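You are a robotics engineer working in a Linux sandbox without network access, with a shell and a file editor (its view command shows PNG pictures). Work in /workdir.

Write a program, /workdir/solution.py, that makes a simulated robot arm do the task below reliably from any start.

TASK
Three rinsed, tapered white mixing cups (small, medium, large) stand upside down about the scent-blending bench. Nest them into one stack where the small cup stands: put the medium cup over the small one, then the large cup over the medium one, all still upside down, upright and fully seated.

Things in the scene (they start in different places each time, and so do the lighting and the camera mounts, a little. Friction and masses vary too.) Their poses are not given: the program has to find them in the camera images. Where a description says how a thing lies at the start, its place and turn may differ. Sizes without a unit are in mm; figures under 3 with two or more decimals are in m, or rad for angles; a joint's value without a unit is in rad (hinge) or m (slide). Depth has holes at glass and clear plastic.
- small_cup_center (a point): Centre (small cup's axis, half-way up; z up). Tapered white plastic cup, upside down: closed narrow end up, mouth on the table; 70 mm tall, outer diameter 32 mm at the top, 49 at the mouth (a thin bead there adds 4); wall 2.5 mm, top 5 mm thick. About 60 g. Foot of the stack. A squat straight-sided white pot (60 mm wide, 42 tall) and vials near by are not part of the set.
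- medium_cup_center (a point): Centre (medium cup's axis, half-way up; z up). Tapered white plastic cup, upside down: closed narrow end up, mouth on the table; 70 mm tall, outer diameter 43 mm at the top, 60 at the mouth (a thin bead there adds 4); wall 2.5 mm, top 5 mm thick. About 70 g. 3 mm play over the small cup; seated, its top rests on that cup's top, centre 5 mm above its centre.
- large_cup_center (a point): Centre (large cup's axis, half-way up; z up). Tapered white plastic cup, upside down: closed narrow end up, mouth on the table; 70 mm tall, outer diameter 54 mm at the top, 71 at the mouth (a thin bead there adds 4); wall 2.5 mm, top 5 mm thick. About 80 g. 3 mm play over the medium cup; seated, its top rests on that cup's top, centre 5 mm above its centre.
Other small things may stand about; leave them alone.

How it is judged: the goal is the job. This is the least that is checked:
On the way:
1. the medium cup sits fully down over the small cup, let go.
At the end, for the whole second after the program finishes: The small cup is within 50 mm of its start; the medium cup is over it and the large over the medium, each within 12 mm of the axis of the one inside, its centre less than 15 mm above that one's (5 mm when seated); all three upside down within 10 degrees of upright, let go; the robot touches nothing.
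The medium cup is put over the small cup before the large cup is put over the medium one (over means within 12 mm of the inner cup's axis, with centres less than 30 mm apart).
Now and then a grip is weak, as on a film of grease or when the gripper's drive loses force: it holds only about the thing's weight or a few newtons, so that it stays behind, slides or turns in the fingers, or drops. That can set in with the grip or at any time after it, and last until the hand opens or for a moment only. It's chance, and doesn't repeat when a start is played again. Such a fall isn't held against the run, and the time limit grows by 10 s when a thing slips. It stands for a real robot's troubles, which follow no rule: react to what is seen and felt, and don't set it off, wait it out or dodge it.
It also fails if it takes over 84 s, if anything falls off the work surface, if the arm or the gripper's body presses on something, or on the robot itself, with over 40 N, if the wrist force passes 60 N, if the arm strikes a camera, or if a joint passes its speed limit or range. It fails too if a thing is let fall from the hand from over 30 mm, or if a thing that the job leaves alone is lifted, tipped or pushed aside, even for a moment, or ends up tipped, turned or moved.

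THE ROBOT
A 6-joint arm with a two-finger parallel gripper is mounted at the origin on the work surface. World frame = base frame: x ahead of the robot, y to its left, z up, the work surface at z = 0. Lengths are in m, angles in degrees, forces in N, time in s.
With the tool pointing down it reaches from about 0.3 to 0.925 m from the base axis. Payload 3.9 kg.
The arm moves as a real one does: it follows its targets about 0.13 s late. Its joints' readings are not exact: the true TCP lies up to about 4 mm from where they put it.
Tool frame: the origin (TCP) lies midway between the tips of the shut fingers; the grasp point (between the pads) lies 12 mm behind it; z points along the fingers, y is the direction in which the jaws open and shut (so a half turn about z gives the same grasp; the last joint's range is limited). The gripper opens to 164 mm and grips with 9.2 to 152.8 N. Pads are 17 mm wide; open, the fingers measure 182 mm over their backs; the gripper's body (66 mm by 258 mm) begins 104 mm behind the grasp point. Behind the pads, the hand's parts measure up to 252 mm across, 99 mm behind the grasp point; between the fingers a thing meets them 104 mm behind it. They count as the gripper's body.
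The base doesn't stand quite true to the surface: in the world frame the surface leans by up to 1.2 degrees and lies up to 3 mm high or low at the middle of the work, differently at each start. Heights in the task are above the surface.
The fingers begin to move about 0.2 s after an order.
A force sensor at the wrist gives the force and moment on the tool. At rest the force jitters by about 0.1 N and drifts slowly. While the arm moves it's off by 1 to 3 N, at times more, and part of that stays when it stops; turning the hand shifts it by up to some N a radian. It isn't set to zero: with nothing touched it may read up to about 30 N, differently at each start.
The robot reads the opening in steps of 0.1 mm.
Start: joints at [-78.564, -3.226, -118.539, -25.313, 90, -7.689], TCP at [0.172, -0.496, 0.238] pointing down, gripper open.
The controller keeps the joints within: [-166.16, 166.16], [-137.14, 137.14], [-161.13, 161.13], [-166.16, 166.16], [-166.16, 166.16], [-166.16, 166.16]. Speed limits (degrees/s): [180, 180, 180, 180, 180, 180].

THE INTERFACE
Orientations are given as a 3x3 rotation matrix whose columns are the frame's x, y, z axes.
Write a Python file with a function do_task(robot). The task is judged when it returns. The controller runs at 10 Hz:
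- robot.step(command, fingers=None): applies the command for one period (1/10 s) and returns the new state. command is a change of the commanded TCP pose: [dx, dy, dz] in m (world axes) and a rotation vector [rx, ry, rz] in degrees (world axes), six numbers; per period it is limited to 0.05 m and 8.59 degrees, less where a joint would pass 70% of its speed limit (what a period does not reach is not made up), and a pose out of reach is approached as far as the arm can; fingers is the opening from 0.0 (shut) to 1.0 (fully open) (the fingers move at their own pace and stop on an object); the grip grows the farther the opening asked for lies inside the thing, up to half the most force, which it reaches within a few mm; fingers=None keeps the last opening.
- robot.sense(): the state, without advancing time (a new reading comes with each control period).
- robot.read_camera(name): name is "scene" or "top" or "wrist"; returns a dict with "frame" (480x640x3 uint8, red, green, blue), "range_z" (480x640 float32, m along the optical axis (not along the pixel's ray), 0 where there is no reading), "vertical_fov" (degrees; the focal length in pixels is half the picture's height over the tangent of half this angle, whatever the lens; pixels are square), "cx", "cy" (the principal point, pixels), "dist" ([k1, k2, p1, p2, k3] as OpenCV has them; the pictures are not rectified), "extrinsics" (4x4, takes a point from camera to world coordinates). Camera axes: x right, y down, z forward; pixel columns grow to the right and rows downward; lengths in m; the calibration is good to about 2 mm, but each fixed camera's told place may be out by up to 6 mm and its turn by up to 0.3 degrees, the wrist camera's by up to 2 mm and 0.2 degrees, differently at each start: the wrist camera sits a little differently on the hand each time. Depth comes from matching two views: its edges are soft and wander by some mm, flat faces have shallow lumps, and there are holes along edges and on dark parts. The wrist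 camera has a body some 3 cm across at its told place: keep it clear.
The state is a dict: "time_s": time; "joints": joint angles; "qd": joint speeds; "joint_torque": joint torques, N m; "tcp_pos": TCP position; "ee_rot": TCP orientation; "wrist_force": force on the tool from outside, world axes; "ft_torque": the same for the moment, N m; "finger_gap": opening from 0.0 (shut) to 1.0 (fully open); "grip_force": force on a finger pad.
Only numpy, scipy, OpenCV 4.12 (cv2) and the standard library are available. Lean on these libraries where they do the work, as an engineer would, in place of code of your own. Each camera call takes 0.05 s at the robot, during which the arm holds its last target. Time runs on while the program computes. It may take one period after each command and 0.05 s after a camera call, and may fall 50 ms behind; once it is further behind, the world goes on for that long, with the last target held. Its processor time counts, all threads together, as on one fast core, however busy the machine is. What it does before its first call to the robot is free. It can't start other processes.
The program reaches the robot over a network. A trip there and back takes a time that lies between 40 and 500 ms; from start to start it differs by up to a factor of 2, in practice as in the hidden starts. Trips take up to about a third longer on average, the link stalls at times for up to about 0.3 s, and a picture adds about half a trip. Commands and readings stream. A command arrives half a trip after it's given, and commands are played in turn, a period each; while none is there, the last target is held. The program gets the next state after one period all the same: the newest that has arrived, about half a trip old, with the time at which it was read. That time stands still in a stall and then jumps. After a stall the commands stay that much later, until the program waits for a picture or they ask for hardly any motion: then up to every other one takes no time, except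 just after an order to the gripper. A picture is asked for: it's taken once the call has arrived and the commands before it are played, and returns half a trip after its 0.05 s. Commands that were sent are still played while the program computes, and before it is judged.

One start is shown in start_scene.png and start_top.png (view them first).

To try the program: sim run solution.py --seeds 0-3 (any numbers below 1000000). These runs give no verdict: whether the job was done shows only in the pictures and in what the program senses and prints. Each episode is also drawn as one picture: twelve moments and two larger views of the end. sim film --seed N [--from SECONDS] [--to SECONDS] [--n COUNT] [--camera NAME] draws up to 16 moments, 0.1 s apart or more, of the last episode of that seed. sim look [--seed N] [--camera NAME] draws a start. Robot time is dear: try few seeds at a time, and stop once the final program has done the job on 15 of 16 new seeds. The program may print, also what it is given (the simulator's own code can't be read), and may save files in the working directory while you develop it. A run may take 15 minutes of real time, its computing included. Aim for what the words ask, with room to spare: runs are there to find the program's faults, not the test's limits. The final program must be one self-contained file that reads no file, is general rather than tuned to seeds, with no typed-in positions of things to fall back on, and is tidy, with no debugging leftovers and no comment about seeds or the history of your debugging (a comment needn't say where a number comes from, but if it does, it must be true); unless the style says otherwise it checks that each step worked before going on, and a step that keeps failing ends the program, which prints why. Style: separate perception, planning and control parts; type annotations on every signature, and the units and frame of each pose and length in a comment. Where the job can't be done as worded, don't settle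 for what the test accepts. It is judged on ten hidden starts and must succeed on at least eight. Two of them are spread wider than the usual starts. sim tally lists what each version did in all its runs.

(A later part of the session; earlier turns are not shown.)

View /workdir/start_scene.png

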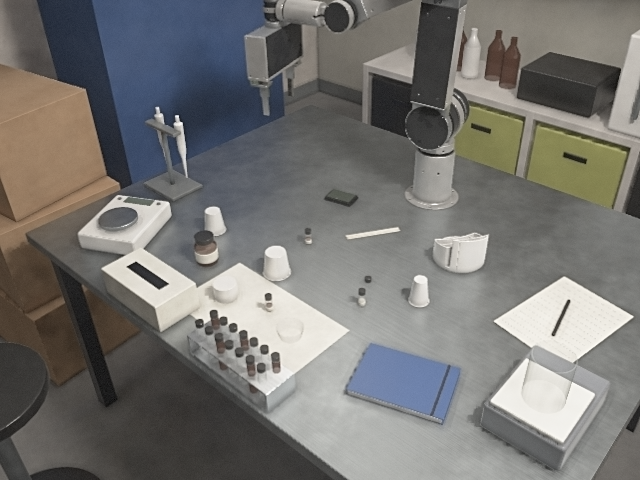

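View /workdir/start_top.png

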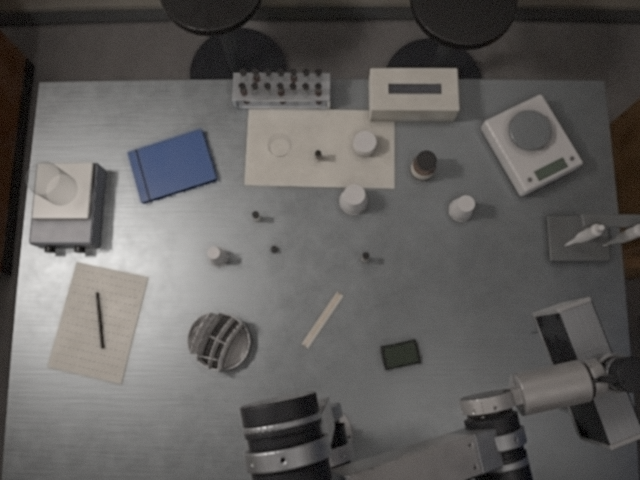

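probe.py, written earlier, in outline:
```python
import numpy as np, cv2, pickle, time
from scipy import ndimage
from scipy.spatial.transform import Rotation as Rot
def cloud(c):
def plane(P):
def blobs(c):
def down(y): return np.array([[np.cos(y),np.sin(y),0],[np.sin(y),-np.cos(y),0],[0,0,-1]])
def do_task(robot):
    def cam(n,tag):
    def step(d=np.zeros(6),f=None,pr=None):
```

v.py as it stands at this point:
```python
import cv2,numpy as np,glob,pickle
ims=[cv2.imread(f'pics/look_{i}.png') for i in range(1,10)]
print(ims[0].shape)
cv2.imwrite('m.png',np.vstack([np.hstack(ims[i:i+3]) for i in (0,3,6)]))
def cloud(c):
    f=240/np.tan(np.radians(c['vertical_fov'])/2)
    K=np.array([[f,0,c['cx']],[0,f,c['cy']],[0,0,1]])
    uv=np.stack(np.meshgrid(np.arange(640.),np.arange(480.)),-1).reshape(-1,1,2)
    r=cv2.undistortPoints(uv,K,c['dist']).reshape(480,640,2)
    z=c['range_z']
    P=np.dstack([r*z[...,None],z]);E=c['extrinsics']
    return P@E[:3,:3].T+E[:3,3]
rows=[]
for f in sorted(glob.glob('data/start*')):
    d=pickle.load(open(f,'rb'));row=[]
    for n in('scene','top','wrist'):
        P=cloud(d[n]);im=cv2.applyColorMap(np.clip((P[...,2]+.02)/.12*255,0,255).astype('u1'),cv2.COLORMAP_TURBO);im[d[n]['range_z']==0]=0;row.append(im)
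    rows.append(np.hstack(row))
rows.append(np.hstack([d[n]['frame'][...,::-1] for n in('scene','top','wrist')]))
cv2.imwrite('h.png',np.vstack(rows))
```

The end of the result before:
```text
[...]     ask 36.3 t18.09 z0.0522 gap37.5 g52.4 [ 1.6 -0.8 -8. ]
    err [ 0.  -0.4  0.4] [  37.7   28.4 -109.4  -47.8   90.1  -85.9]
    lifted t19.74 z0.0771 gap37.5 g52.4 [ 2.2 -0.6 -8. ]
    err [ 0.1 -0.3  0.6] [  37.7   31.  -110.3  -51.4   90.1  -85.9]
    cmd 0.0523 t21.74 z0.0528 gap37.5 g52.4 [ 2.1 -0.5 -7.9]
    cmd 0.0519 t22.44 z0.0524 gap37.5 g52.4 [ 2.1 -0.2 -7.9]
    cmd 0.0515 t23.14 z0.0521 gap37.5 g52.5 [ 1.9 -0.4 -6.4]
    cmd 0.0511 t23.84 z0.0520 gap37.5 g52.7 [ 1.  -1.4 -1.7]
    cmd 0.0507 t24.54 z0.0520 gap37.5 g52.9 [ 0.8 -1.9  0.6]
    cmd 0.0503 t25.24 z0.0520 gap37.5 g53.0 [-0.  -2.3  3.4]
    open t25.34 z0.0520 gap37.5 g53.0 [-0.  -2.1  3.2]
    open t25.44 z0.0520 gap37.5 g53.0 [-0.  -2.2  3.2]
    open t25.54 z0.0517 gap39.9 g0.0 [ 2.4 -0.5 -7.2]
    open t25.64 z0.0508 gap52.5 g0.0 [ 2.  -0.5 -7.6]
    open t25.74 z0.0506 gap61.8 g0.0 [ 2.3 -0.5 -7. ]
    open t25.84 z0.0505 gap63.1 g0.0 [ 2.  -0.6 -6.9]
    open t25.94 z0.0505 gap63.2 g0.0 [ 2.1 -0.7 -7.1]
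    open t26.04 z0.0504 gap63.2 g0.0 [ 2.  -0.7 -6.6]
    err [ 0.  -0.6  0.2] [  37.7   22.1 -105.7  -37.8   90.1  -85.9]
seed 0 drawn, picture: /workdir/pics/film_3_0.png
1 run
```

```bash
cd /workdir; cat > v2.py <<'E'
import cv2,numpy as np,glob,pickle
from probe import cloud
log,S=pickle.load(open(sorted(glob.glob('data/probe*'))[-1],'rb'))
ims=[]
for tag,n,c,s in log[2:]:
    P=cloud(c);im=cv2.applyColorMap(np.clip((P[...,2])/.12*255,0,255).astype('u1'),cv2.COLORMAP_TURBO);im[c['range_z']==0]=0
    ims.append(cv2.resize(np.vstack([c['frame'][120:320,230:470,::-1],im[120:320,230:470]]),None,fx=2,fy=2))
    print(tag,(s['ee_rot'].T@(c['extrinsics'][:3,3]-s['tcp_pos'])).round(4))
cv2.imwrite('h.png',np.vstack([np.hstack(ims[:4]),np.hstack(ims[4:8])]))
E
python3 v2.py
```

View /workdir/h.png

View /workdir/pics/film_3_0.png

```text
look [ 0.0749 -0.0185 -0.2335]
look [ 0.0748 -0.0185 -0.2335]
look [ 0.0748 -0.0184 -0.2335]
look [ 0.0749 -0.0185 -0.2335]
above [ 0.0749 -0.0185 -0.2335]
around [ 0.0749 -0.0185 -0.2335]
gripped [ 0.0749 -0.0185 -0.2335]
lifted [ 0.0748 -0.0185 -0.2335]
```

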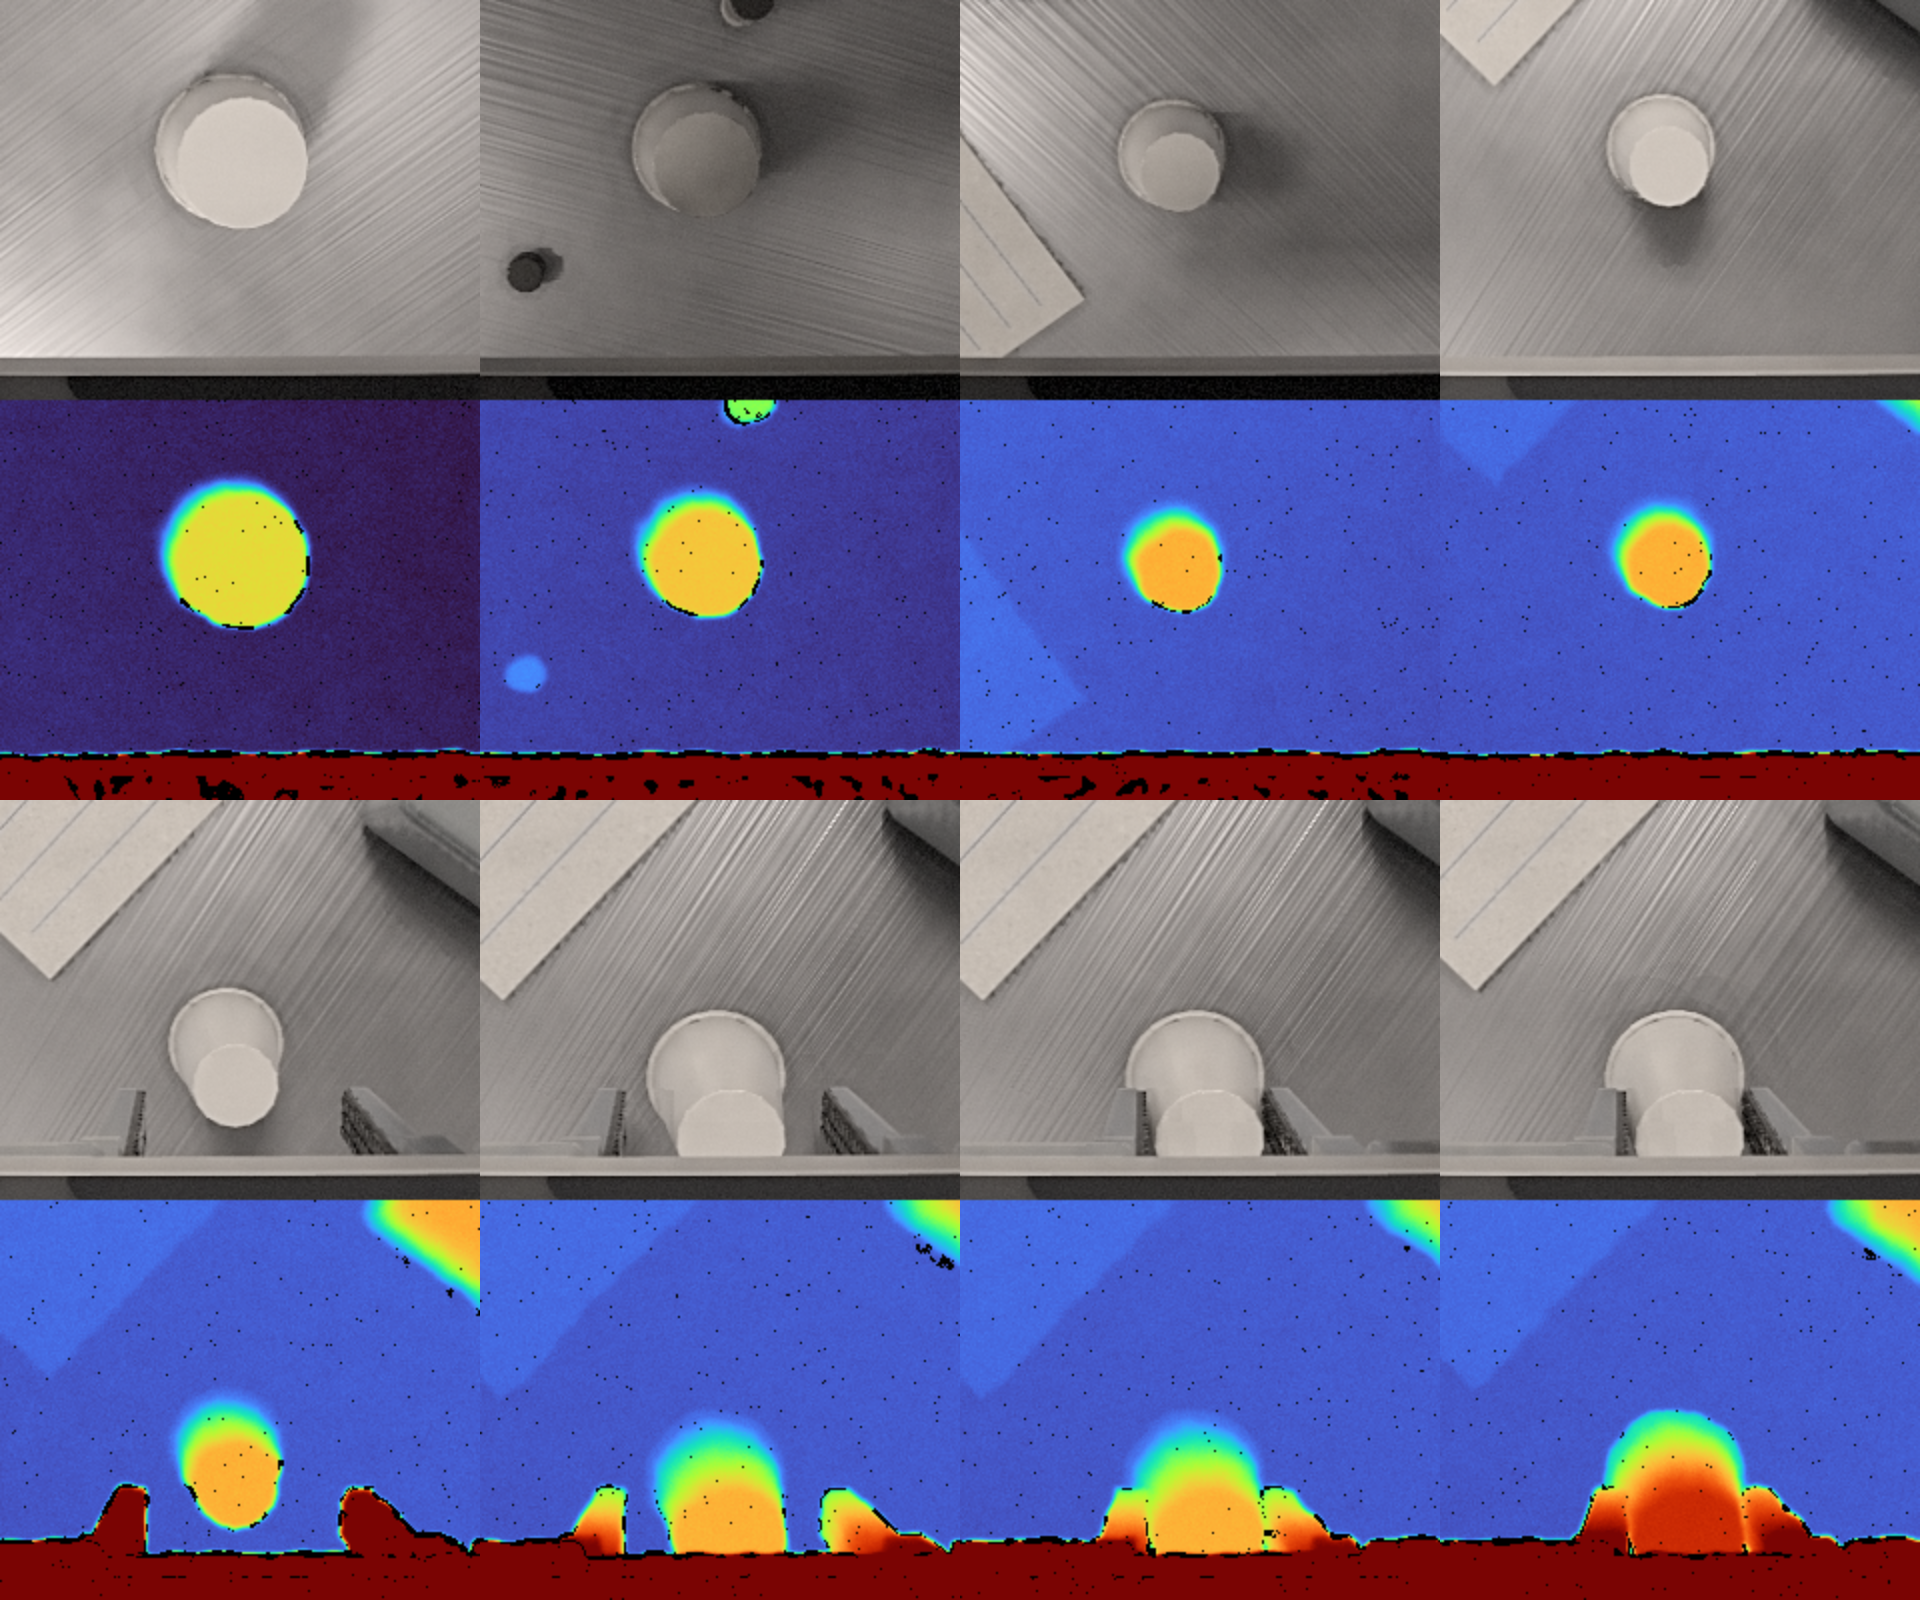

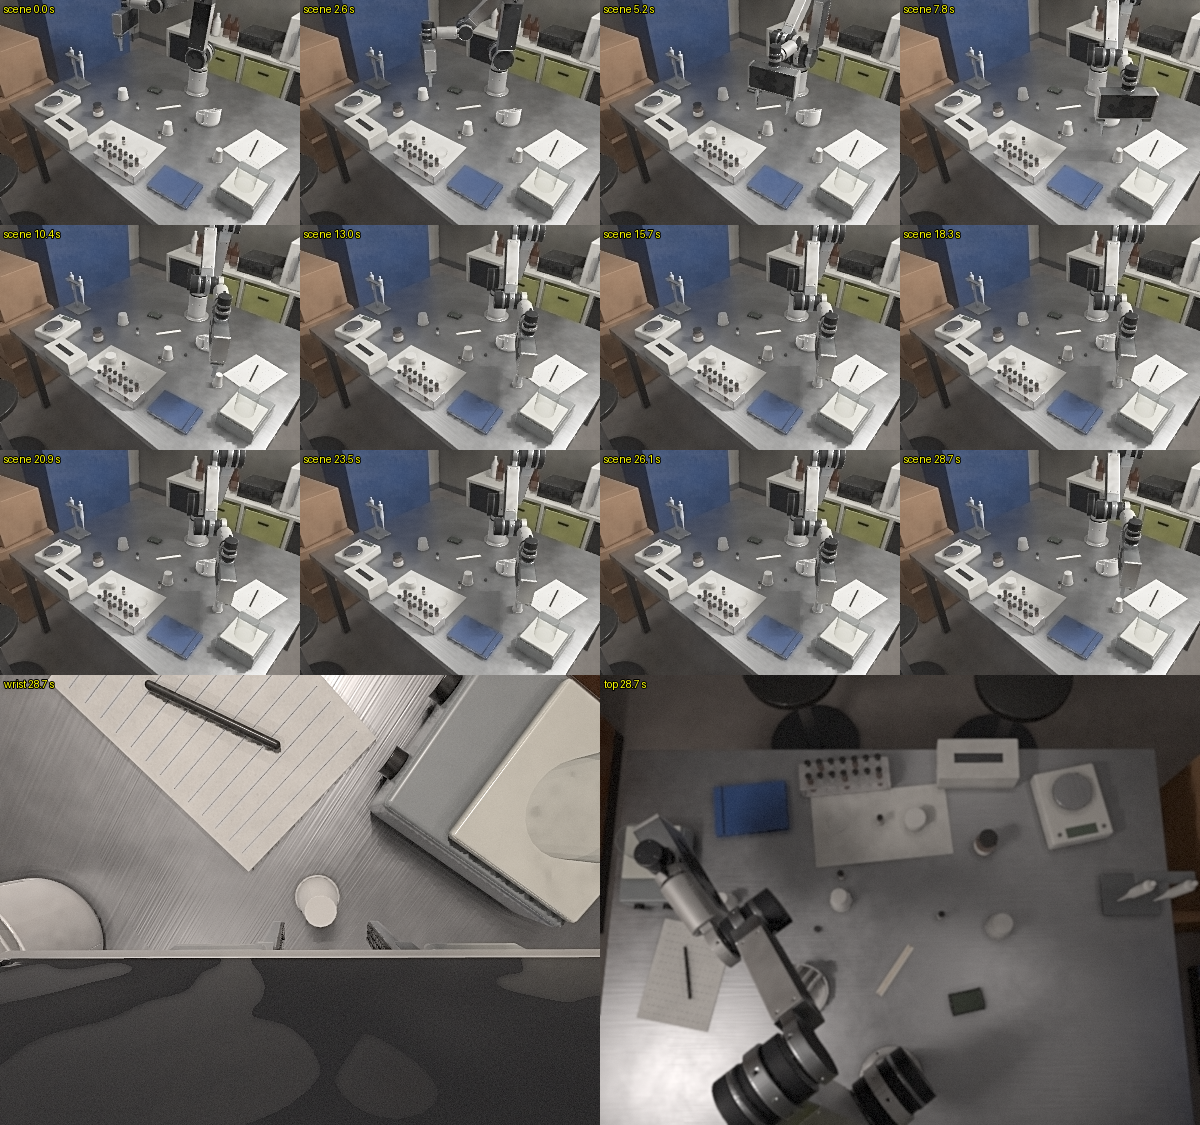

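```bash
cd /workdir; cat > solution.py <<'E'
"""Nest three upside-down cups: the medium over the small, then the large over the medium.

The fixed cameras suggest where the cups are and map the clutter. The wrist camera identifies and
measures each cup, on the bench and again in the hand, and checks the stack after each release.

Lengths are in m, angles in rad, forces in N and times in s. Positions and directions are in the
world (robot base) frame unless a comment says otherwise; a "height" is measured from the bench.
"""
from __future__ import annotations

from typing import Any, Callable, NamedTuple

import cv2
import numpy as np
from scipy import ndimage, optimize, sparse
from scipy.sparse import csgraph
from scipy.spatial.transform import Rotation

Array = np.ndarray
Z_AXIS = np.array([0.0, 0.0, 1.0])

# The cups (m, in a cup's own frame; its "top" is the closed end).
TOP_RADIUS = {"small": 0.016, "medium": 0.0215, "large": 0.027}
CUP_HEIGHT = 0.070
TAPER = 0.0085 / CUP_HEIGHT  # m of radius gained per m below the top
RIM_EXTRA = 0.0105           # m, the bead's radius less the top's
NEST_RISE = 0.005            # m, from a cup's top to the top of the cup seated on it

# The hand (m, tool frame).
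MAX_GAP = 0.164
FINGER_THICKNESS = 0.020     # along y, allowing for the flare behind the pads
BODY_SETBACK = 0.111         # along -z, from the TCP to the gripper's body
BODY_HALF_LENGTH = 0.129     # along y
BODY_HALF_WIDTH = 0.033      # along x


class StepFailed(Exception):
    """A step did not have its intended result; it may be tried again."""


class GiveUp(Exception):
    """The job cannot go on."""


def turn_between(a: Array, b: Array) -> Rotation:
    """The shortest rotation that takes direction a to direction b (same frame)."""
    return Rotation.align_vectors([b], [a])[0]


def distance_xy(a: Array, b: Array) -> Array:
    """Horizontal distance (m) between points (m, world); broadcasts."""
    return np.hypot(a[..., 0] - b[..., 0], a[..., 1] - b[..., 1])


# ------------------------------------------------------------------------------------------------
# Perception
# ------------------------------------------------------------------------------------------------

class Plane(NamedTuple):
    """The bench surface, z = a x + b y + c (m, world)."""
    a: float
    b: float
    c: float

    def z_at(self, points: Array) -> Array:
        """World z (m) of the bench under points (m, world)."""
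        return self.a * points[..., 0] + self.b * points[..., 1] + self.c

    @property
    def normal(self) -> Array:
        """Upward unit normal (world)."""
        normal = np.array([-self.a, -self.b, 1.0])
        return normal / np.linalg.norm(normal)


class View(NamedTuple):
    """One camera picture, pixel by pixel."""
    origin: Array   # the camera's place (m, world)
    rays: Array     # viewing directions (world)
    points: Array   # surface points (m, world)
    height: Array   # m above the bench; 0 at holes and on the robot
    holes: Array    # True where there is no depth, away from the robot and the bench's edge
    shade: Array    # brightness as a share of the bench's
    bench: Plane


class Blob(NamedTuple):
    """A raised patch with about the height and width of a cup's top."""
    top: Array      # its centre (m, world)
    radius: float   # m


class Cup(NamedTuple):
    """A cup as measured by the wrist camera."""
    name: str
    top: Array      # centre of the closed end (m, world)
    up: Array       # unit axis from the mouth to the closed end (world)
    bench: Plane    # the bench as seen in the same picture

    @property
    def height(self) -> float:
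        """Height (m) of the top above the bench."""
        return float(self.top[2] - self.bench.z_at(self.top))

    @property
    def tilt(self) -> float:
        """Angle (rad) between the axis and the bench's normal."""
        return float(turn_between(self.up, self.bench.normal).magnitude())

    @property
    def rim_radius(self) -> float:
        """The cup's greatest radius (m)."""
        return TOP_RADIUS[self.name] + RIM_EXTRA

    def width_at(self, depth: float) -> float:
        """Outer diameter (m) at a depth (m) below the top."""
        return 2 * (TOP_RADIUS[self.name] + TAPER * depth)


def disc(radius: int) -> Array:
    """A round structuring element; the radius is in pixels or cells."""
    return cv2.getStructuringElement(cv2.MORPH_ELLIPSE, (2 * radius + 1, 2 * radius + 1))


def grown(mask: Array, radius: int) -> Array:
    """A mask widened by a radius in pixels."""
    return cv2.dilate(mask.astype(np.uint8), disc(radius)) > 0


def fit_bench(points: Array) -> Plane:
    """Fit the bench to points (m, world), trimming away whatever stands on it."""
    points = points[np.abs(points[:, 2]) < 0.04]
    if len(points) < 100:
        raise StepFailed("the bench is not in view")
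    design = np.c_[points[:, :2], np.ones(len(points))]
    keep = np.ones(len(points), bool)
    for _ in range(8):
        coefficients = np.linalg.lstsq(design[keep], points[keep, 2], rcond=None)[0]
        error = np.abs(design @ coefficients - points[:, 2])  # m
        keep = error <= 2.0 * np.median(error)
    return Plane(*coefficients)


def make_view(picture: dict[str, Any], state: dict[str, Any]) -> View:
    """Back-project a picture and blank out the robot, whose state is given."""
    depth = picture["range_z"]  # m, along the optical axis
    rows, columns = depth.shape
    focal = rows / 2 / np.tan(np.radians(picture["vertical_fov"]) / 2)  # pixels
    matrix = np.array([[focal, 0, picture["cx"]], [0, focal, picture["cy"]], [0, 0, 1]])
    x, y = cv2.initInverseRectificationMap(matrix, np.asarray(picture["dist"]), np.eye(3),
                                           np.eye(3), (columns, rows), cv2.CV_32FC1)
    to_world = np.asarray(picture["extrinsics"])
    rays = cv2.transform(np.dstack([x, y, np.ones_like(x)]), to_world[:3, :3])
    points = rays * depth[..., None] + to_world[:3, 3]
    seen = depth > 0
    bench = fit_bench(points[::6, ::6][seen[::6, ::6]])
    height = points[..., 2] - bench.z_at(points)

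    tool = cv2.transform(points - state["tcp_pos"], state["ee_rot"].T)  # m, tool frame
    across, along, ahead = np.abs(tool[..., 0]), np.abs(tool[..., 1]), tool[..., 2]
    past_pad = along - state["finger_gap"] * MAX_GAP / 2  # m outwards from a pad's face
    fingers = (across < 0.018) & (past_pad > -0.001) & (past_pad < 0.05) & (ahead < 0.004)
    body = (across < 0.1) & (along < 0.16) & (ahead < -0.08)
    robot = grown(seen & fingers, 3) | grown(seen & (body | (height > 0.3)), 6)
    off_bench = grown(seen & (height < -0.05), 8)

    grey = cv2.cvtColor(picture["frame"], cv2.COLOR_RGB2GRAY)
    bench_grey = max(float(np.median(grey[seen & (np.abs(height) < 0.005)])), 1.0)
    return View(to_world[:3, 3], rays, points, np.where(seen & ~robot, height, 0.0),
                ~seen & ~grown(robot, 4) & ~off_bench, grey / bench_grey, bench)


def find_blobs(view: View) -> list[Blob]:
    """Everything in a view that could be the top of a white cup."""
    labels, _ = ndimage.label(view.height > 0.052)
    blobs = []
    for label, box in enumerate(ndimage.find_objects(labels), 1):
        mask = labels[box] == label
        if mask.sum() < 25:
            continue
        points, heights = view.points[box][mask], view.height[box][mask]
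        top_height = np.percentile(heights, 85)  # m
        on_top = heights > top_height - 0.008
        centre = points[on_top].mean(axis=0)  # m, world
        radius = float(np.percentile(distance_xy(points, centre), 90))  # m
        pale = np.median(view.shade[box][mask][on_top]) > 0.5
        if pale and 0.058 < top_height < 0.135 and 0.008 < radius < 0.048:
            blobs.append(Blob(centre, radius))
    return blobs


def cup_surface_distance(points: Array, top: Array, up: Array, radius: float) -> Array:
    """Signed distance (m) of points from the wall and top of a cup (all m, world)."""
    offset = points - top
    above = offset @ up
    outside = np.linalg.norm(offset - np.outer(above, up), axis=1) - (radius - TAPER * above)
    return np.maximum(above, outside)


def fit_cup(view: View, guess: Array) -> Cup | None:
    """Fit a cup whose top is near guess (m, world); None if the shape there is no cup's."""
    near = ((view.height > 0.012) & (distance_xy(view.points, guess) < 0.048)
            & (np.abs(view.points[..., 2] - guess[2]) < 0.045))
    points = view.points[near]
    if len(points) < 300:
        return None
    points = points[::len(points) // 1200 + 1]

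    def unpack(x: Array) -> tuple[Array, Array, float]:
        """Top (m, world), unit axis (world) and top radius (m)."""
        axis = np.array([x[3], x[4], 1.0])
        return x[:3], axis / np.linalg.norm(axis), x[5]

    def residuals(x: Array) -> Array:
        return cup_surface_distance(points, *unpack(x))

    fit = optimize.least_squares(residuals, np.r_[guess, 0, 0, TOP_RADIUS["medium"]],
                                 loss="soft_l1", f_scale=0.001, x_scale=[1, 1, 1, 30, 30, 1],
                                 max_nfev=30)
    top, up, radius = unpack(fit.x)
    on_surface = np.abs(fit.fun) < 0.0025
    on_top = np.abs((points - top) @ up) < 0.002
    if on_surface.mean() < 0.7 or on_top.mean() < 0.15:
        return None
    for name, nominal in TOP_RADIUS.items():
        if abs(radius - nominal) < 0.0027:
            return Cup(name, top, up, view.bench)
    return None


def find_cups(view: View, around: Array, reach: float) -> list[Cup]:
    """The cups in a wrist view within reach (m) of a point (m, world)."""
    fits = [fit_cup(view, blob.top) for blob in find_blobs(view)
            if distance_xy(blob.top, around) < reach]
    return [cup for cup in fits if cup is not None]


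def solid_points(view: View) -> Array:
    """Rows of x, y (m, world) and height (m) for what stands on the bench."""
    height = cv2.medianBlur(view.height.astype(np.float32), 3)
    raised = (height > 0.012) & (view.height > 0.012)
    return np.c_[view.points[raised][:, :2], height[raised]]


def unseen_points(view: View) -> Array:
    """Rows of x, y (m, world) and height (m) for glass that may hide in a view from above.

    A narrow depth hole is taken for a low thing and a broad one for a tall vessel.
    """
    holes = view.holes.astype(np.uint8)
    narrow = cv2.morphologyEx(holes, cv2.MORPH_OPEN, disc(1)) > 0
    broad = cv2.morphologyEx(holes, cv2.MORPH_OPEN, disc(5)) > 0
    rows = []
    for mask, height in ((narrow, 0.04), (broad, 0.12), (broad, 0.19)):
        rays = view.rays[mask]
        points = view.origin + rays * (height - view.origin[2]) / rays[:, 2:]
        rows.append(np.c_[points[:, :2], np.full(len(points), height)])
    return np.vstack(rows)


# ------------------------------------------------------------------------------------------------
# Planning
# ------------------------------------------------------------------------------------------------

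GRIP_DEPTH = 0.021        # m, fingertips below the cup's top
FINGER_ROOM = 0.011       # m, between each open pad and the cup
CARRY_CLEARANCE = 0.028   # m under a carried cup; the fingertips then clear it if it drops
HOVER_CLEARANCE = 0.018   # m, between a carried cup's mouth and the things it passes over
SIDE_MARGIN = 0.022       # m, kept horizontally between a carried cup and the clutter
LOOK_HEIGHT = 0.135       # m, of the TCP above the bench for a close look
SEARCH_HEIGHT = 0.25      # m, of the TCP above the bench for a wide look
LOOK_AHEAD = 0.05         # m along tool x, from the TCP to the thing looked at
REACH = (0.32, 0.88)      # m from the base axis, where the TCP is kept


class Pose(NamedTuple):
    """A TCP pose. A path is an array with one row() of a pose per waypoint."""
    position: Array       # m, world
    yaw: float            # rad about world z, the heading of tool x; not wrapped
    up: Array = Z_AXIS    # unit vector from the fingertips to the wrist (world)

    @property
    def rotation(self) -> Rotation:
        """Tool frame to world frame."""
        return turn_between(Z_AXIS, self.up) * Rotation.from_euler("xz", [np.pi, self.yaw])

    def raised(self, distance: float) -> Pose:
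        """This pose backed off by a distance (m) along its own axis."""
        return self._replace(position=self.position + distance * self.up)

    def row(self) -> Array:
        """Position (m, world), yaw (rad) and the x and y of the axis."""
        return np.r_[self.position, self.yaw, self.up[:2]]

    @staticmethod
    def from_row(row: Array) -> Pose:
        return Pose(row[:3], float(row[3]), np.r_[row[4:], np.sqrt(1 - row[4:] @ row[4:])])


class HeightMap:
    """The height (m) of the clutter on a horizontal grid in the world frame."""
    CELL = 0.005                      # m
    CORNER = np.array([-0.1, -0.95])  # m, world x and y of cell (0, 0)
    SHAPE = (220, 380)

    def __init__(self, clutter: Array, cups: list[Cup]) -> None:
        """clutter has rows of x, y (m, world) and height (m)."""
        self.centres = np.moveaxis(np.indices(self.SHAPE), 0, -1) * self.CELL + self.CORNER
        self.heights = np.zeros(self.SHAPE, np.float32)
        np.maximum.at(self.heights, self.cells(clutter), clutter[:, 2].astype(np.float32))
        for cup in cups:
            under = distance_xy(self.centres, cup.top) < cup.rim_radius
            self.heights[under] = np.maximum(self.heights[under], cup.height)

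    def cells(self, points: Array) -> tuple[Array, Array]:
        """Grid indices of points (m, world); those beyond the grid land on its border."""
        index = np.rint((points[..., :2] - self.CORNER) / self.CELL).astype(int)
        index = np.clip(index, 0, np.array(self.SHAPE) - 1)
        return index[..., 0], index[..., 1]

    def tallest_within(self, radius: float) -> Array:
        """Per cell, the greatest height (m) within a radius (m)."""
        return cv2.dilate(self.heights, disc(round(radius / self.CELL)))

    def room_above(self, height: float) -> Array:
        """Per cell, the horizontal distance (m) to anything taller than height (m)."""
        free = (self.heights <= height).astype(np.uint8)
        return cv2.distanceTransform(free, cv2.DIST_L2, 5) * self.CELL


def bearing(point: Array) -> float:
    """Direction (rad about world z) from the base to a point (m, world)."""
    return float(np.arctan2(point[1], point[0]))


def choose_yaw(clutter: HeightMap, place: Array) -> float:
    """The yaw (rad, world) that leaves the hand room around a cup at place (m, world)."""
    twists = np.radians(np.arange(-90, 91, 10))
    yaws = bearing(place) + twists
    jaws = np.c_[np.sin(yaws), -np.cos(yaws)]  # tool y in the world, per yaw

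    def room(half_length: float, height: float) -> Array:
        """Per yaw, the distance (m) from a bar along tool y to things above its height (m)."""
        bar = place[:2] + np.linspace(-half_length, half_length, 15)[:, None, None] * jaws
        return clutter.room_above(height)[clutter.cells(bar)].min(axis=0)

    tips = CUP_HEIGHT - GRIP_DEPTH - 0.02  # m above the bench, less a margin
    fingers = room(TOP_RADIUS["large"] + FINGER_ROOM + FINGER_THICKNESS, tips) - 0.01
    body = room(BODY_HALF_LENGTH, tips + BODY_SETBACK) - BODY_HALF_WIDTH
    score = np.minimum(fingers, 0.03) + np.minimum(body, 0.05) - 0.005 * np.abs(twists)
    return float(yaws[np.argmax(score)])


def look_pose(place: Array, yaw: float, z: float) -> Pose:
    """A pose at world z (m) from which the wrist camera has place (m, world) in full view."""
    xy = place[:2] - LOOK_AHEAD * np.array([np.cos(yaw), np.sin(yaw)])
    radius = np.linalg.norm(xy)
    return Pose(np.r_[xy * np.clip(radius, *REACH) / radius, z], yaw)


def grasp_pose(cup: Cup, yaw: float) -> Pose:
    """The pose with the fingertips on either side of the cup's upper wall."""
    up = cup.up if cup.tilt > np.radians(6) else cup.bench.normal
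    return Pose(cup.top, yaw, up).raised(-GRIP_DEPTH)


def delivery_pose(hand: Pose, held: Cup, top: Array, up: Array) -> Pose:
    """The pose that takes the held cup's top to top (m, world) and its axis to up (world)."""
    turn = turn_between(held.up, up)
    if turn.magnitude() < np.radians(4):  # within the error of the measurement
        turn = Rotation.identity()
    return Pose(top - turn.apply(held.top - hand.position), hand.yaw, turn.apply(hand.up))


def plan_transit(clutter: HeightMap, bench: Plane, start: Pose, goal: Pose) -> Array:
    """A path for the empty hand that swings about the base, above the clutter."""
    path = np.linspace(start.row(), goal.row(), 40)
    angles = np.linspace(bearing(start.position), bearing(goal.position), len(path))
    radii = np.linspace(np.hypot(*path[0, :2]), np.hypot(*path[-1, :2]), len(path))  # m
    path[:, 0], path[:, 1] = radii * np.cos(angles), radii * np.sin(angles)
    floor = clutter.tallest_within(0.08)[clutter.cells(path)] + bench.z_at(path)  # m, world z
    path[:, 2] = np.maximum(path[:, 2], floor.max() + 0.04)
    return np.vstack([path, goal.row()])


def plan_route(clutter: HeightMap, start: Array, goal: Array, radius: float) -> Array:
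    """Points (m, world x and y) that take a disc of a radius (m) over bare bench if possible."""
    centres = clutter.centres[::2, ::2]
    room = clutter.room_above(0.0)[::2, ::2]  # m
    from_base = np.linalg.norm(centres, axis=-1)  # m
    cost = (1 + 12 * np.clip((radius + 0.03 - room) / 0.05, 0, None) ** 2
            + 200 * ((from_base < REACH[0]) | (from_base > REACH[1]))).ravel()
    node = np.arange(room.size).reshape(room.shape)
    links = [(node[1:], node[:-1]), (node[:, 1:], node[:, :-1]),
             (node[1:, 1:], node[:-1, :-1]), (node[1:, :-1], node[:-1, 1:])]
    a, b = (np.concatenate([link[end].ravel() for link in links]) for end in (0, 1))
    xy = centres.reshape(-1, 2)
    graph = sparse.csr_matrix((distance_xy(xy[a], xy[b]) * (cost[a] + cost[b]), (a, b)),
                              shape=(room.size, room.size))
    first, last = (int(np.argmin(distance_xy(xy, end))) for end in (start, goal))
    _, onward = csgraph.dijkstra(graph, directed=False, indices=last, return_predecessors=True)
    chain = [first]
    while chain[-1] != last:
        chain.append(onward[chain[-1]])
    route = ndimage.uniform_filter1d(xy[chain], 5, axis=0, mode="nearest")
    return np.vstack([start[:2], route[1:-1], goal[:2]])


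def plan_carry(clutter: HeightMap, grasp: Pose, cup: Cup, base: Cup, yaw: float) -> Array:
    """A path from straight above the grasp to above the base cup, ending at a yaw (rad, world).

    It keeps the cup low and over bare bench, so that a fall would do little harm.
    """
    radius = cup.rim_radius + SIDE_MARGIN  # m
    route = plan_route(clutter, grasp.position, base.top, radius)
    travelled = np.r_[0, np.cumsum(distance_xy(route[1:], route[:-1]))]  # m
    needed = np.maximum(clutter.tallest_within(radius)[clutter.cells(route)] + HOVER_CLEARANCE,
                        CARRY_CLEARANCE)  # m, height of the mouth
    ramped = (needed - 1.5 * np.abs(travelled[:, None] - travelled)).max(axis=1)
    share = np.linspace(0, 1, len(route))
    bench_z = (1 - share) * cup.bench.z_at(route) + share * base.bench.z_at(route)  # m, world
    path = np.linspace(grasp.row(), Pose(base.top, yaw, base.bench.normal).row(), len(route))
    path[:, :3] = np.c_[route, bench_z + ramped + CUP_HEIGHT - GRIP_DEPTH]
    return path


def is_seated(cup: Cup, base: Cup) -> bool:
    """Whether cup stands upright and fully down over the place where base was seen."""
    rise = cup.height - base.height  # m
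    return bool(distance_xy(cup.top, base.top) < 0.015 and abs(rise - NEST_RISE) < 0.003
                and cup.tilt < np.radians(7))


# ------------------------------------------------------------------------------------------------
# Control
# ------------------------------------------------------------------------------------------------

PERIOD = 0.1              # s
TRANSIT_SPEED = 0.40      # m/s, with the hand empty
CARRY_SPEED = 0.20        # m/s, with a cup
APPROACH_SPEED = 0.09     # m/s, down around or over a cup
TOUCH_SPEED = 0.004       # m/s, while feeling for contact
TOUCH_FORCE = 2.0         # N, upward on the tool: the cup has landed
BLOCKED_FORCE = 10.0      # N, upward on the tool: something is in the way
SQUEEZE = 0.0025          # m, how far inside the cup's width the fingers are sent


class Arm:
    """Streams smooth motions to the robot and keeps track of the commanded pose."""

    def __init__(self, robot: Any) -> None:
        self.robot = robot
        self.state = robot.sense()
        axes = np.asarray(self.state["ee_rot"])
        self.pose = Pose(np.array(self.state["tcp_pos"]), bearing(axes[:, 0]), -axes[:, 2])

    @property
    def gap(self) -> float:
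        """The opening of the fingers (m)."""
        return self.state["finger_gap"] * MAX_GAP

    @property
    def lift_force(self) -> float:
        """The force on the tool along world z (N), with the sensor's unknown offset."""
        return float(self.state["wrist_force"][2])

    def command(self, pose: Pose, gap: float | None = None) -> None:
        """Spend one period going to a pose and, if given, ordering an opening (m)."""
        turn = (pose.rotation * self.pose.rotation.inv()).as_rotvec(degrees=True)
        self.state = self.robot.step(np.r_[pose.position - self.pose.position, turn],
                                     None if gap is None else gap / MAX_GAP)
        self.pose = pose

    def follow(self, path: Array, speed: float, stop: Callable[[], bool] | None = None) -> bool:
        """Run along a path at a speed (m/s) with eased ends; False if stop() cut it short."""
        rows = np.vstack([self.pose.row(), path])
        steps = np.diff(rows, axis=0)
        durations = np.maximum(np.linalg.norm(steps[:, :3], axis=1) / speed,
                               np.linalg.norm(steps[:, 3:], axis=1) / np.radians(60))  # s
        times = np.r_[0, np.cumsum(durations + 1e-9)]
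        window = 5 if speed > CARRY_SPEED else 3  # periods over which the speed changes
        ticks = np.linspace(0, times[-1], int(np.ceil(times[-1] / PERIOD)) + 1)
        samples = np.column_stack([np.interp(ticks, times, column) for column in rows.T])
        samples = np.pad(samples, ((window // 2, window // 2), (0, 0)), mode="edge")
        for row in ndimage.uniform_filter1d(samples, window, axis=0, mode="nearest")[1:]:
            self.command(Pose.from_row(row))
            if stop is not None and stop():
                return False
        return True

    def settle(self) -> None:
        """Wait until the readings show the arm at rest at the commanded pose."""
        for _ in range(20):
            self.command(self.pose)
            error = np.linalg.norm(self.state["tcp_pos"] - self.pose.position)  # m
            if error < 0.002 and np.abs(self.state["qd"]).max() < 1.0:  # degrees/s
                return

    def descend(self, goal: Pose, speed: float, force: float) -> bool:
        """Go to a pose at a speed (m/s); on meeting a force (N), stay there and return False."""
        unloaded = self.lift_force

        def touching() -> bool:
            return self.lift_force - unloaded > force

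        self.follow(goal.row(), speed, touching)
        for _ in range(15):
            if touching():
                self.command(self.pose._replace(
                    position=np.r_[self.pose.position[:2], self.state["tcp_pos"][2]]))
                return False
            if abs(self.state["tcp_pos"][2] - goal.position[2]) < 0.0012:
                break
            self.command(self.pose)
        return True

    def set_fingers(self, gap: float) -> None:
        """Order an opening (m) and wait until the fingers are there or rest on something."""
        closing = gap < self.gap
        for _ in range(25):
            before, read_at = self.gap, self.state["time_s"]
            self.command(self.pose, gap)
            still = self.state["time_s"] > read_at and abs(self.gap - before) < 0.00015
            if closing and still and (self.state["grip_force"] > 3 or self.gap < gap + 0.005):
                return
            if not closing and self.gap > gap - 0.003:
                return
        raise StepFailed("the fingers did not finish moving")

    def view(self, camera: str) -> View:
        """Come to rest and take a picture."""
        self.settle()
        picture = self.robot.read_camera(camera)
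        self.state = self.robot.sense()
        return make_view(picture, self.state)


# ------------------------------------------------------------------------------------------------
# The job
# ------------------------------------------------------------------------------------------------

ATTEMPTS = 4              # per cup
TRAVEL_GAP = 0.085        # m, opening of the empty hand


class Job:
    """Sequences the work and remembers what has been seen."""

    def __init__(self, robot: Any) -> None:
        self.arm = Arm(robot)
        self.home = self.arm.pose          # clear of the fixed cameras' view of the bench
        self.cups: dict[str, Cup] = {}     # the latest measurement of each cup
        self.cup_sites: list[Array] = []   # m, world: every place where a cup has stood
        self.leads: list[Blob] = []        # possible cups that have not had a close look yet
        self.clutter = np.empty((0, 3))    # rows of x, y (m, world) and height (m)
        self.bench = Plane(0.0, 0.0, 0.0)

    def survey(self) -> None:
        """Map the bench and list possible cups with the fixed cameras."""
        top, scene = self.arm.view("top"), self.arm.view("scene")
        self.bench = top.bench
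        self.clutter = np.vstack([solid_points(top), unseen_points(top), solid_points(scene)])
        self.leads = find_blobs(top)
        self.leads += [blob for blob in find_blobs(scene)
                       if all(distance_xy(blob.top, lead.top) > 0.05 for lead in self.leads)]
        self.leads = [lead for lead in self.leads
                      if REACH[0] - 0.03 < np.hypot(*lead.top[:2]) < REACH[1]]

    def height_map(self, without: Array | None = None) -> HeightMap:
        """The clutter and the cups, less the cup at a place (m, world) if one is given."""
        sites = self.cup_sites + ([] if without is None else [without])
        keep = np.ones(len(self.clutter), bool)
        for site in sites:
            keep &= distance_xy(self.clutter, site) > 0.048
        cups = [cup for cup in self.cups.values()
                if without is None or distance_xy(cup.top, without) > 0.02]
        return HeightMap(self.clutter[keep], cups)

    def travel(self, goal: Pose) -> None:
        """Take the empty hand to a pose."""
        path = plan_transit(self.height_map(), self.bench, self.arm.pose, goal)
        self.arm.command(self.arm.pose, TRAVEL_GAP)
        self.arm.follow(path, TRANSIT_SPEED)


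def do_task(robot: Any) -> None:
    pass
E
cat > t1.py <<'E'
import pickle,glob,time,numpy as np,cv2
import solution as S
from scipy import optimize
np.set_printoptions(precision=4,suppress=True,linewidth=160)
o=optimize.least_squares
def ls(*a,**k):
    f=o(*a,**k);print('     fit',f.x,'in',(abs(f.fun)<.0025).mean().round(2),f.nfev);return f
optimize.least_squares=ls
log,_=pickle.load(open(sorted(glob.glob('data/probe*'))[-1],'rb'))
for tag,n,c,s in log:
    t=time.process_time();v=S.make_view(c,s);t1=time.process_time();B=S.find_blobs(v);print(tag,n,np.array(v.bench),round(t1-t,3),s['tcp_pos'])
    for b in B:
        print('  ',b.top,round(b.radius,4))
        if n=='wrist':
            cup=S.fit_cup(v,b.top)
            if cup:print('     ',cup.name,cup.height,np.degrees(cup.tilt))
ims=[]
for f in sorted(glob.glob('data/start*')):
    d=pickle.load(open(f,'rb'));t=S.make_view(d['top'],d['s']);sc=S.make_view(d['scene'],d['s'])
    print(S.find_blobs(t),S.find_blobs(sc),sep='\n')
    ims.append(np.hstack([cv2.applyColorMap(np.clip(S.HeightMap(p,[]).heights/.15*255,0,255).astype('u1'),cv2.COLORMAP_TURBO)[::-1,::-1] for p in(np.vstack([S.solid_points(t),S.unseen_points(t)]),S.solid_points(sc))]))
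cv2.imwrite('h.png',cv2.resize(np.vstack(ims),None,fx=2.5,fy=2.5,interpolation=0))
E
python3 t1.py
```

View /workdir/h.png

```text
start scene [-0.0044  0.0154  0.0107] 0.136 [ 0.1719 -0.4956  0.238 ]
   [ 0.4069 -0.2903  0.0692] 0.0308
   [ 0.6417 -0.2572  0.0834] 0.0387
   [0.4846 0.1486 0.0788] 0.0247
   [0.8323 0.0331 0.1012] 0.0355
   [0.8723 0.0411 0.103 ] 0.0213
   [0.4784 0.4663 0.083 ] 0.0197
start top [-0.0013  0.0122  0.0095] 0.09 [ 0.1719 -0.4956  0.2381]
   [0.6335 0.6868 0.097 ] 0.0191
   [0.4856 0.1397 0.0793] 0.0216
   [0.4855 0.459  0.0819] 0.0156
   [ 0.4109 -0.2979  0.074 ] 0.0257
   [0.2621 0.2918 0.0917] 0.0448
look wrist [0.0016 0.0101 0.0052] 0.077 [ 0.3788 -0.2757  0.1405]
   [ 0.4096 -0.3045  0.0726] 0.0261
     fit [ 0.4079 -0.3045  0.0729 -0.0035 -0.0131  0.0266] in 1.0 9
      large 0.07005894401482679 0.2007737506282769
look wrist [0.0041 0.0118 0.0041] 0.083 [0.4477 0.1286 0.1405]
   [0.4873 0.1414 0.0773] 0.0211
     fit [ 0.486   0.1406  0.0777 -0.001  -0.0117  0.021 ] in 0.99 7
      medium 0.0699663637151227 0.17485254483624735
look wrist [-0.007   0.0098  0.0115] 0.081 [0.4565 0.4315 0.1405]
   [0.4823 0.4615 0.0814] 0.0161
     fit [ 0.4817  0.4605  0.082   0.0042 -0.0028  0.0156] in 0.99 12
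      small 0.06933953625647102 0.43212689023905737
look wrist [-0.0007  0.0115  0.007 ] 0.071 [0.5045 0.4277 0.1405]
   [0.4811 0.4616 0.0815] 0.016
     fit [ 0.4818  0.4613  0.0821 -0.0089  0.0024  0.0153] in 0.99 12
      small 0.07007789771360398 0.9682757841110362
   [0.2877 0.2819 0.1074] 0.041
     fit [0.2398 0.2434 0.1208 0.1024 0.0531 0.0645] in 0.97 17
above wrist [-0.0065  0.0231  0.0044] 0.078 [0.4812 0.4612 0.1123]
   [0.4808 0.4631 0.0814] 0.0162
     fit [ 0.4822  0.4612  0.0821 -0.0109 -0.0004  0.0161] in 0.98 11
      small 0.07012498473594961 1.6348411055391214
   [0.2695 0.3017 0.0806] 0.0169
     fit [0.2464 0.2654 0.2157 0.043  0.0934 0.041 ] in 1.0 30
around wrist [-0.0098  0.0262  0.0041] 0.08 [0.4813 0.4611 0.0522]
   [0.4778 0.4675 0.081 ] 0.0144
     fit [ 0.483   0.4615  0.0818  0.0132 -0.0212  0.0157] in 0.99 13
      small 0.07031924211984958 0.3475068940029777
gripped wrist [-0.0094  0.0257  0.0042] 0.08 [0.4813 0.461  0.0522]
   [0.477  0.4671 0.0811] 0.0135
     fit [ 0.4822  0.4615  0.0818  0.0125 -0.0252  0.0153] in 1.0 12
      small 0.07036425878312916 0.1816418510153197
lifted wrist [-0.0083  0.0244  0.0043] 0.07 [0.4812 0.4611 0.0771]
   [0.4768 0.4671 0.1061] 0.015
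     fit [ 0.4825  0.4611  0.1068  0.0132 -0.0254  0.0157] in 1.0 12
      small 0.09517104730222008 0.2866253433459111
[Blob(top=array([ 0.5951, -0.3361,  0.0625]), radius=0.02880423397868483), Blob(top=array([0.6241, 0.6965, 0.0823]), radius=0.018898684771935688), Blob(top=array([ 0.5845, -0.0152,  0.0641]), radius=0.014938886131530079), Blob(top=array([0.4217, 0.3025, 0.0682]), radius=0.020403032748563074), Blob(top=array([0.2601, 0.3016, 0.0834]), radius=0.04632796771575713)]
[Blob(top=array([ 0.6013, -0.3453,  0.0506]), radius=0.028857944749485567), Blob(top=array([ 0.5912, -0.022 ,  0.0519]), radius=0.016546524670404735), Blob(top=array([0.4321, 0.3001, 0.0566]), radius=0.02330770175279558)]
[Blob(top=array([0.6335, 0.6868, 0.097 ]), radius=0.01912232027338681), Blob(top=array([0.4856, 0.1397, 0.0793]), radius=0.021626487553946347), Blob(top=array([0.4855, 0.459 , 0.0819]), radius=0.0155776735677296), Blob(top=array([ 0.4109, -0.2979,  0.074 ]), radius=0.025685429365414476), Blob(top=array([0.2621, 0.2918, 0.0917]), radius=0.04478363371636549)]
[Blob(top=array([ 0.4069, -0.2903,  0.0692]), radius=0.030831103697414725), Blob(top=array([ 0.6417, -0.2572,  0.0834]), radius=0.038703171951970004), Blob(top=array([0.4846, 0.1486, 0.0788]), radius=0.024697423890410644), Blob(top=array([0.8323, 0.0331, 0.1012]), radius=0.03547395203682364), Blob(top=array([0.8723, 0.0411, 0.103 ]), radius=0.02134043652589673), Blob(top=array([0.4784, 0.4663, 0.083 ]), radius=0.019688200056177493)]
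```

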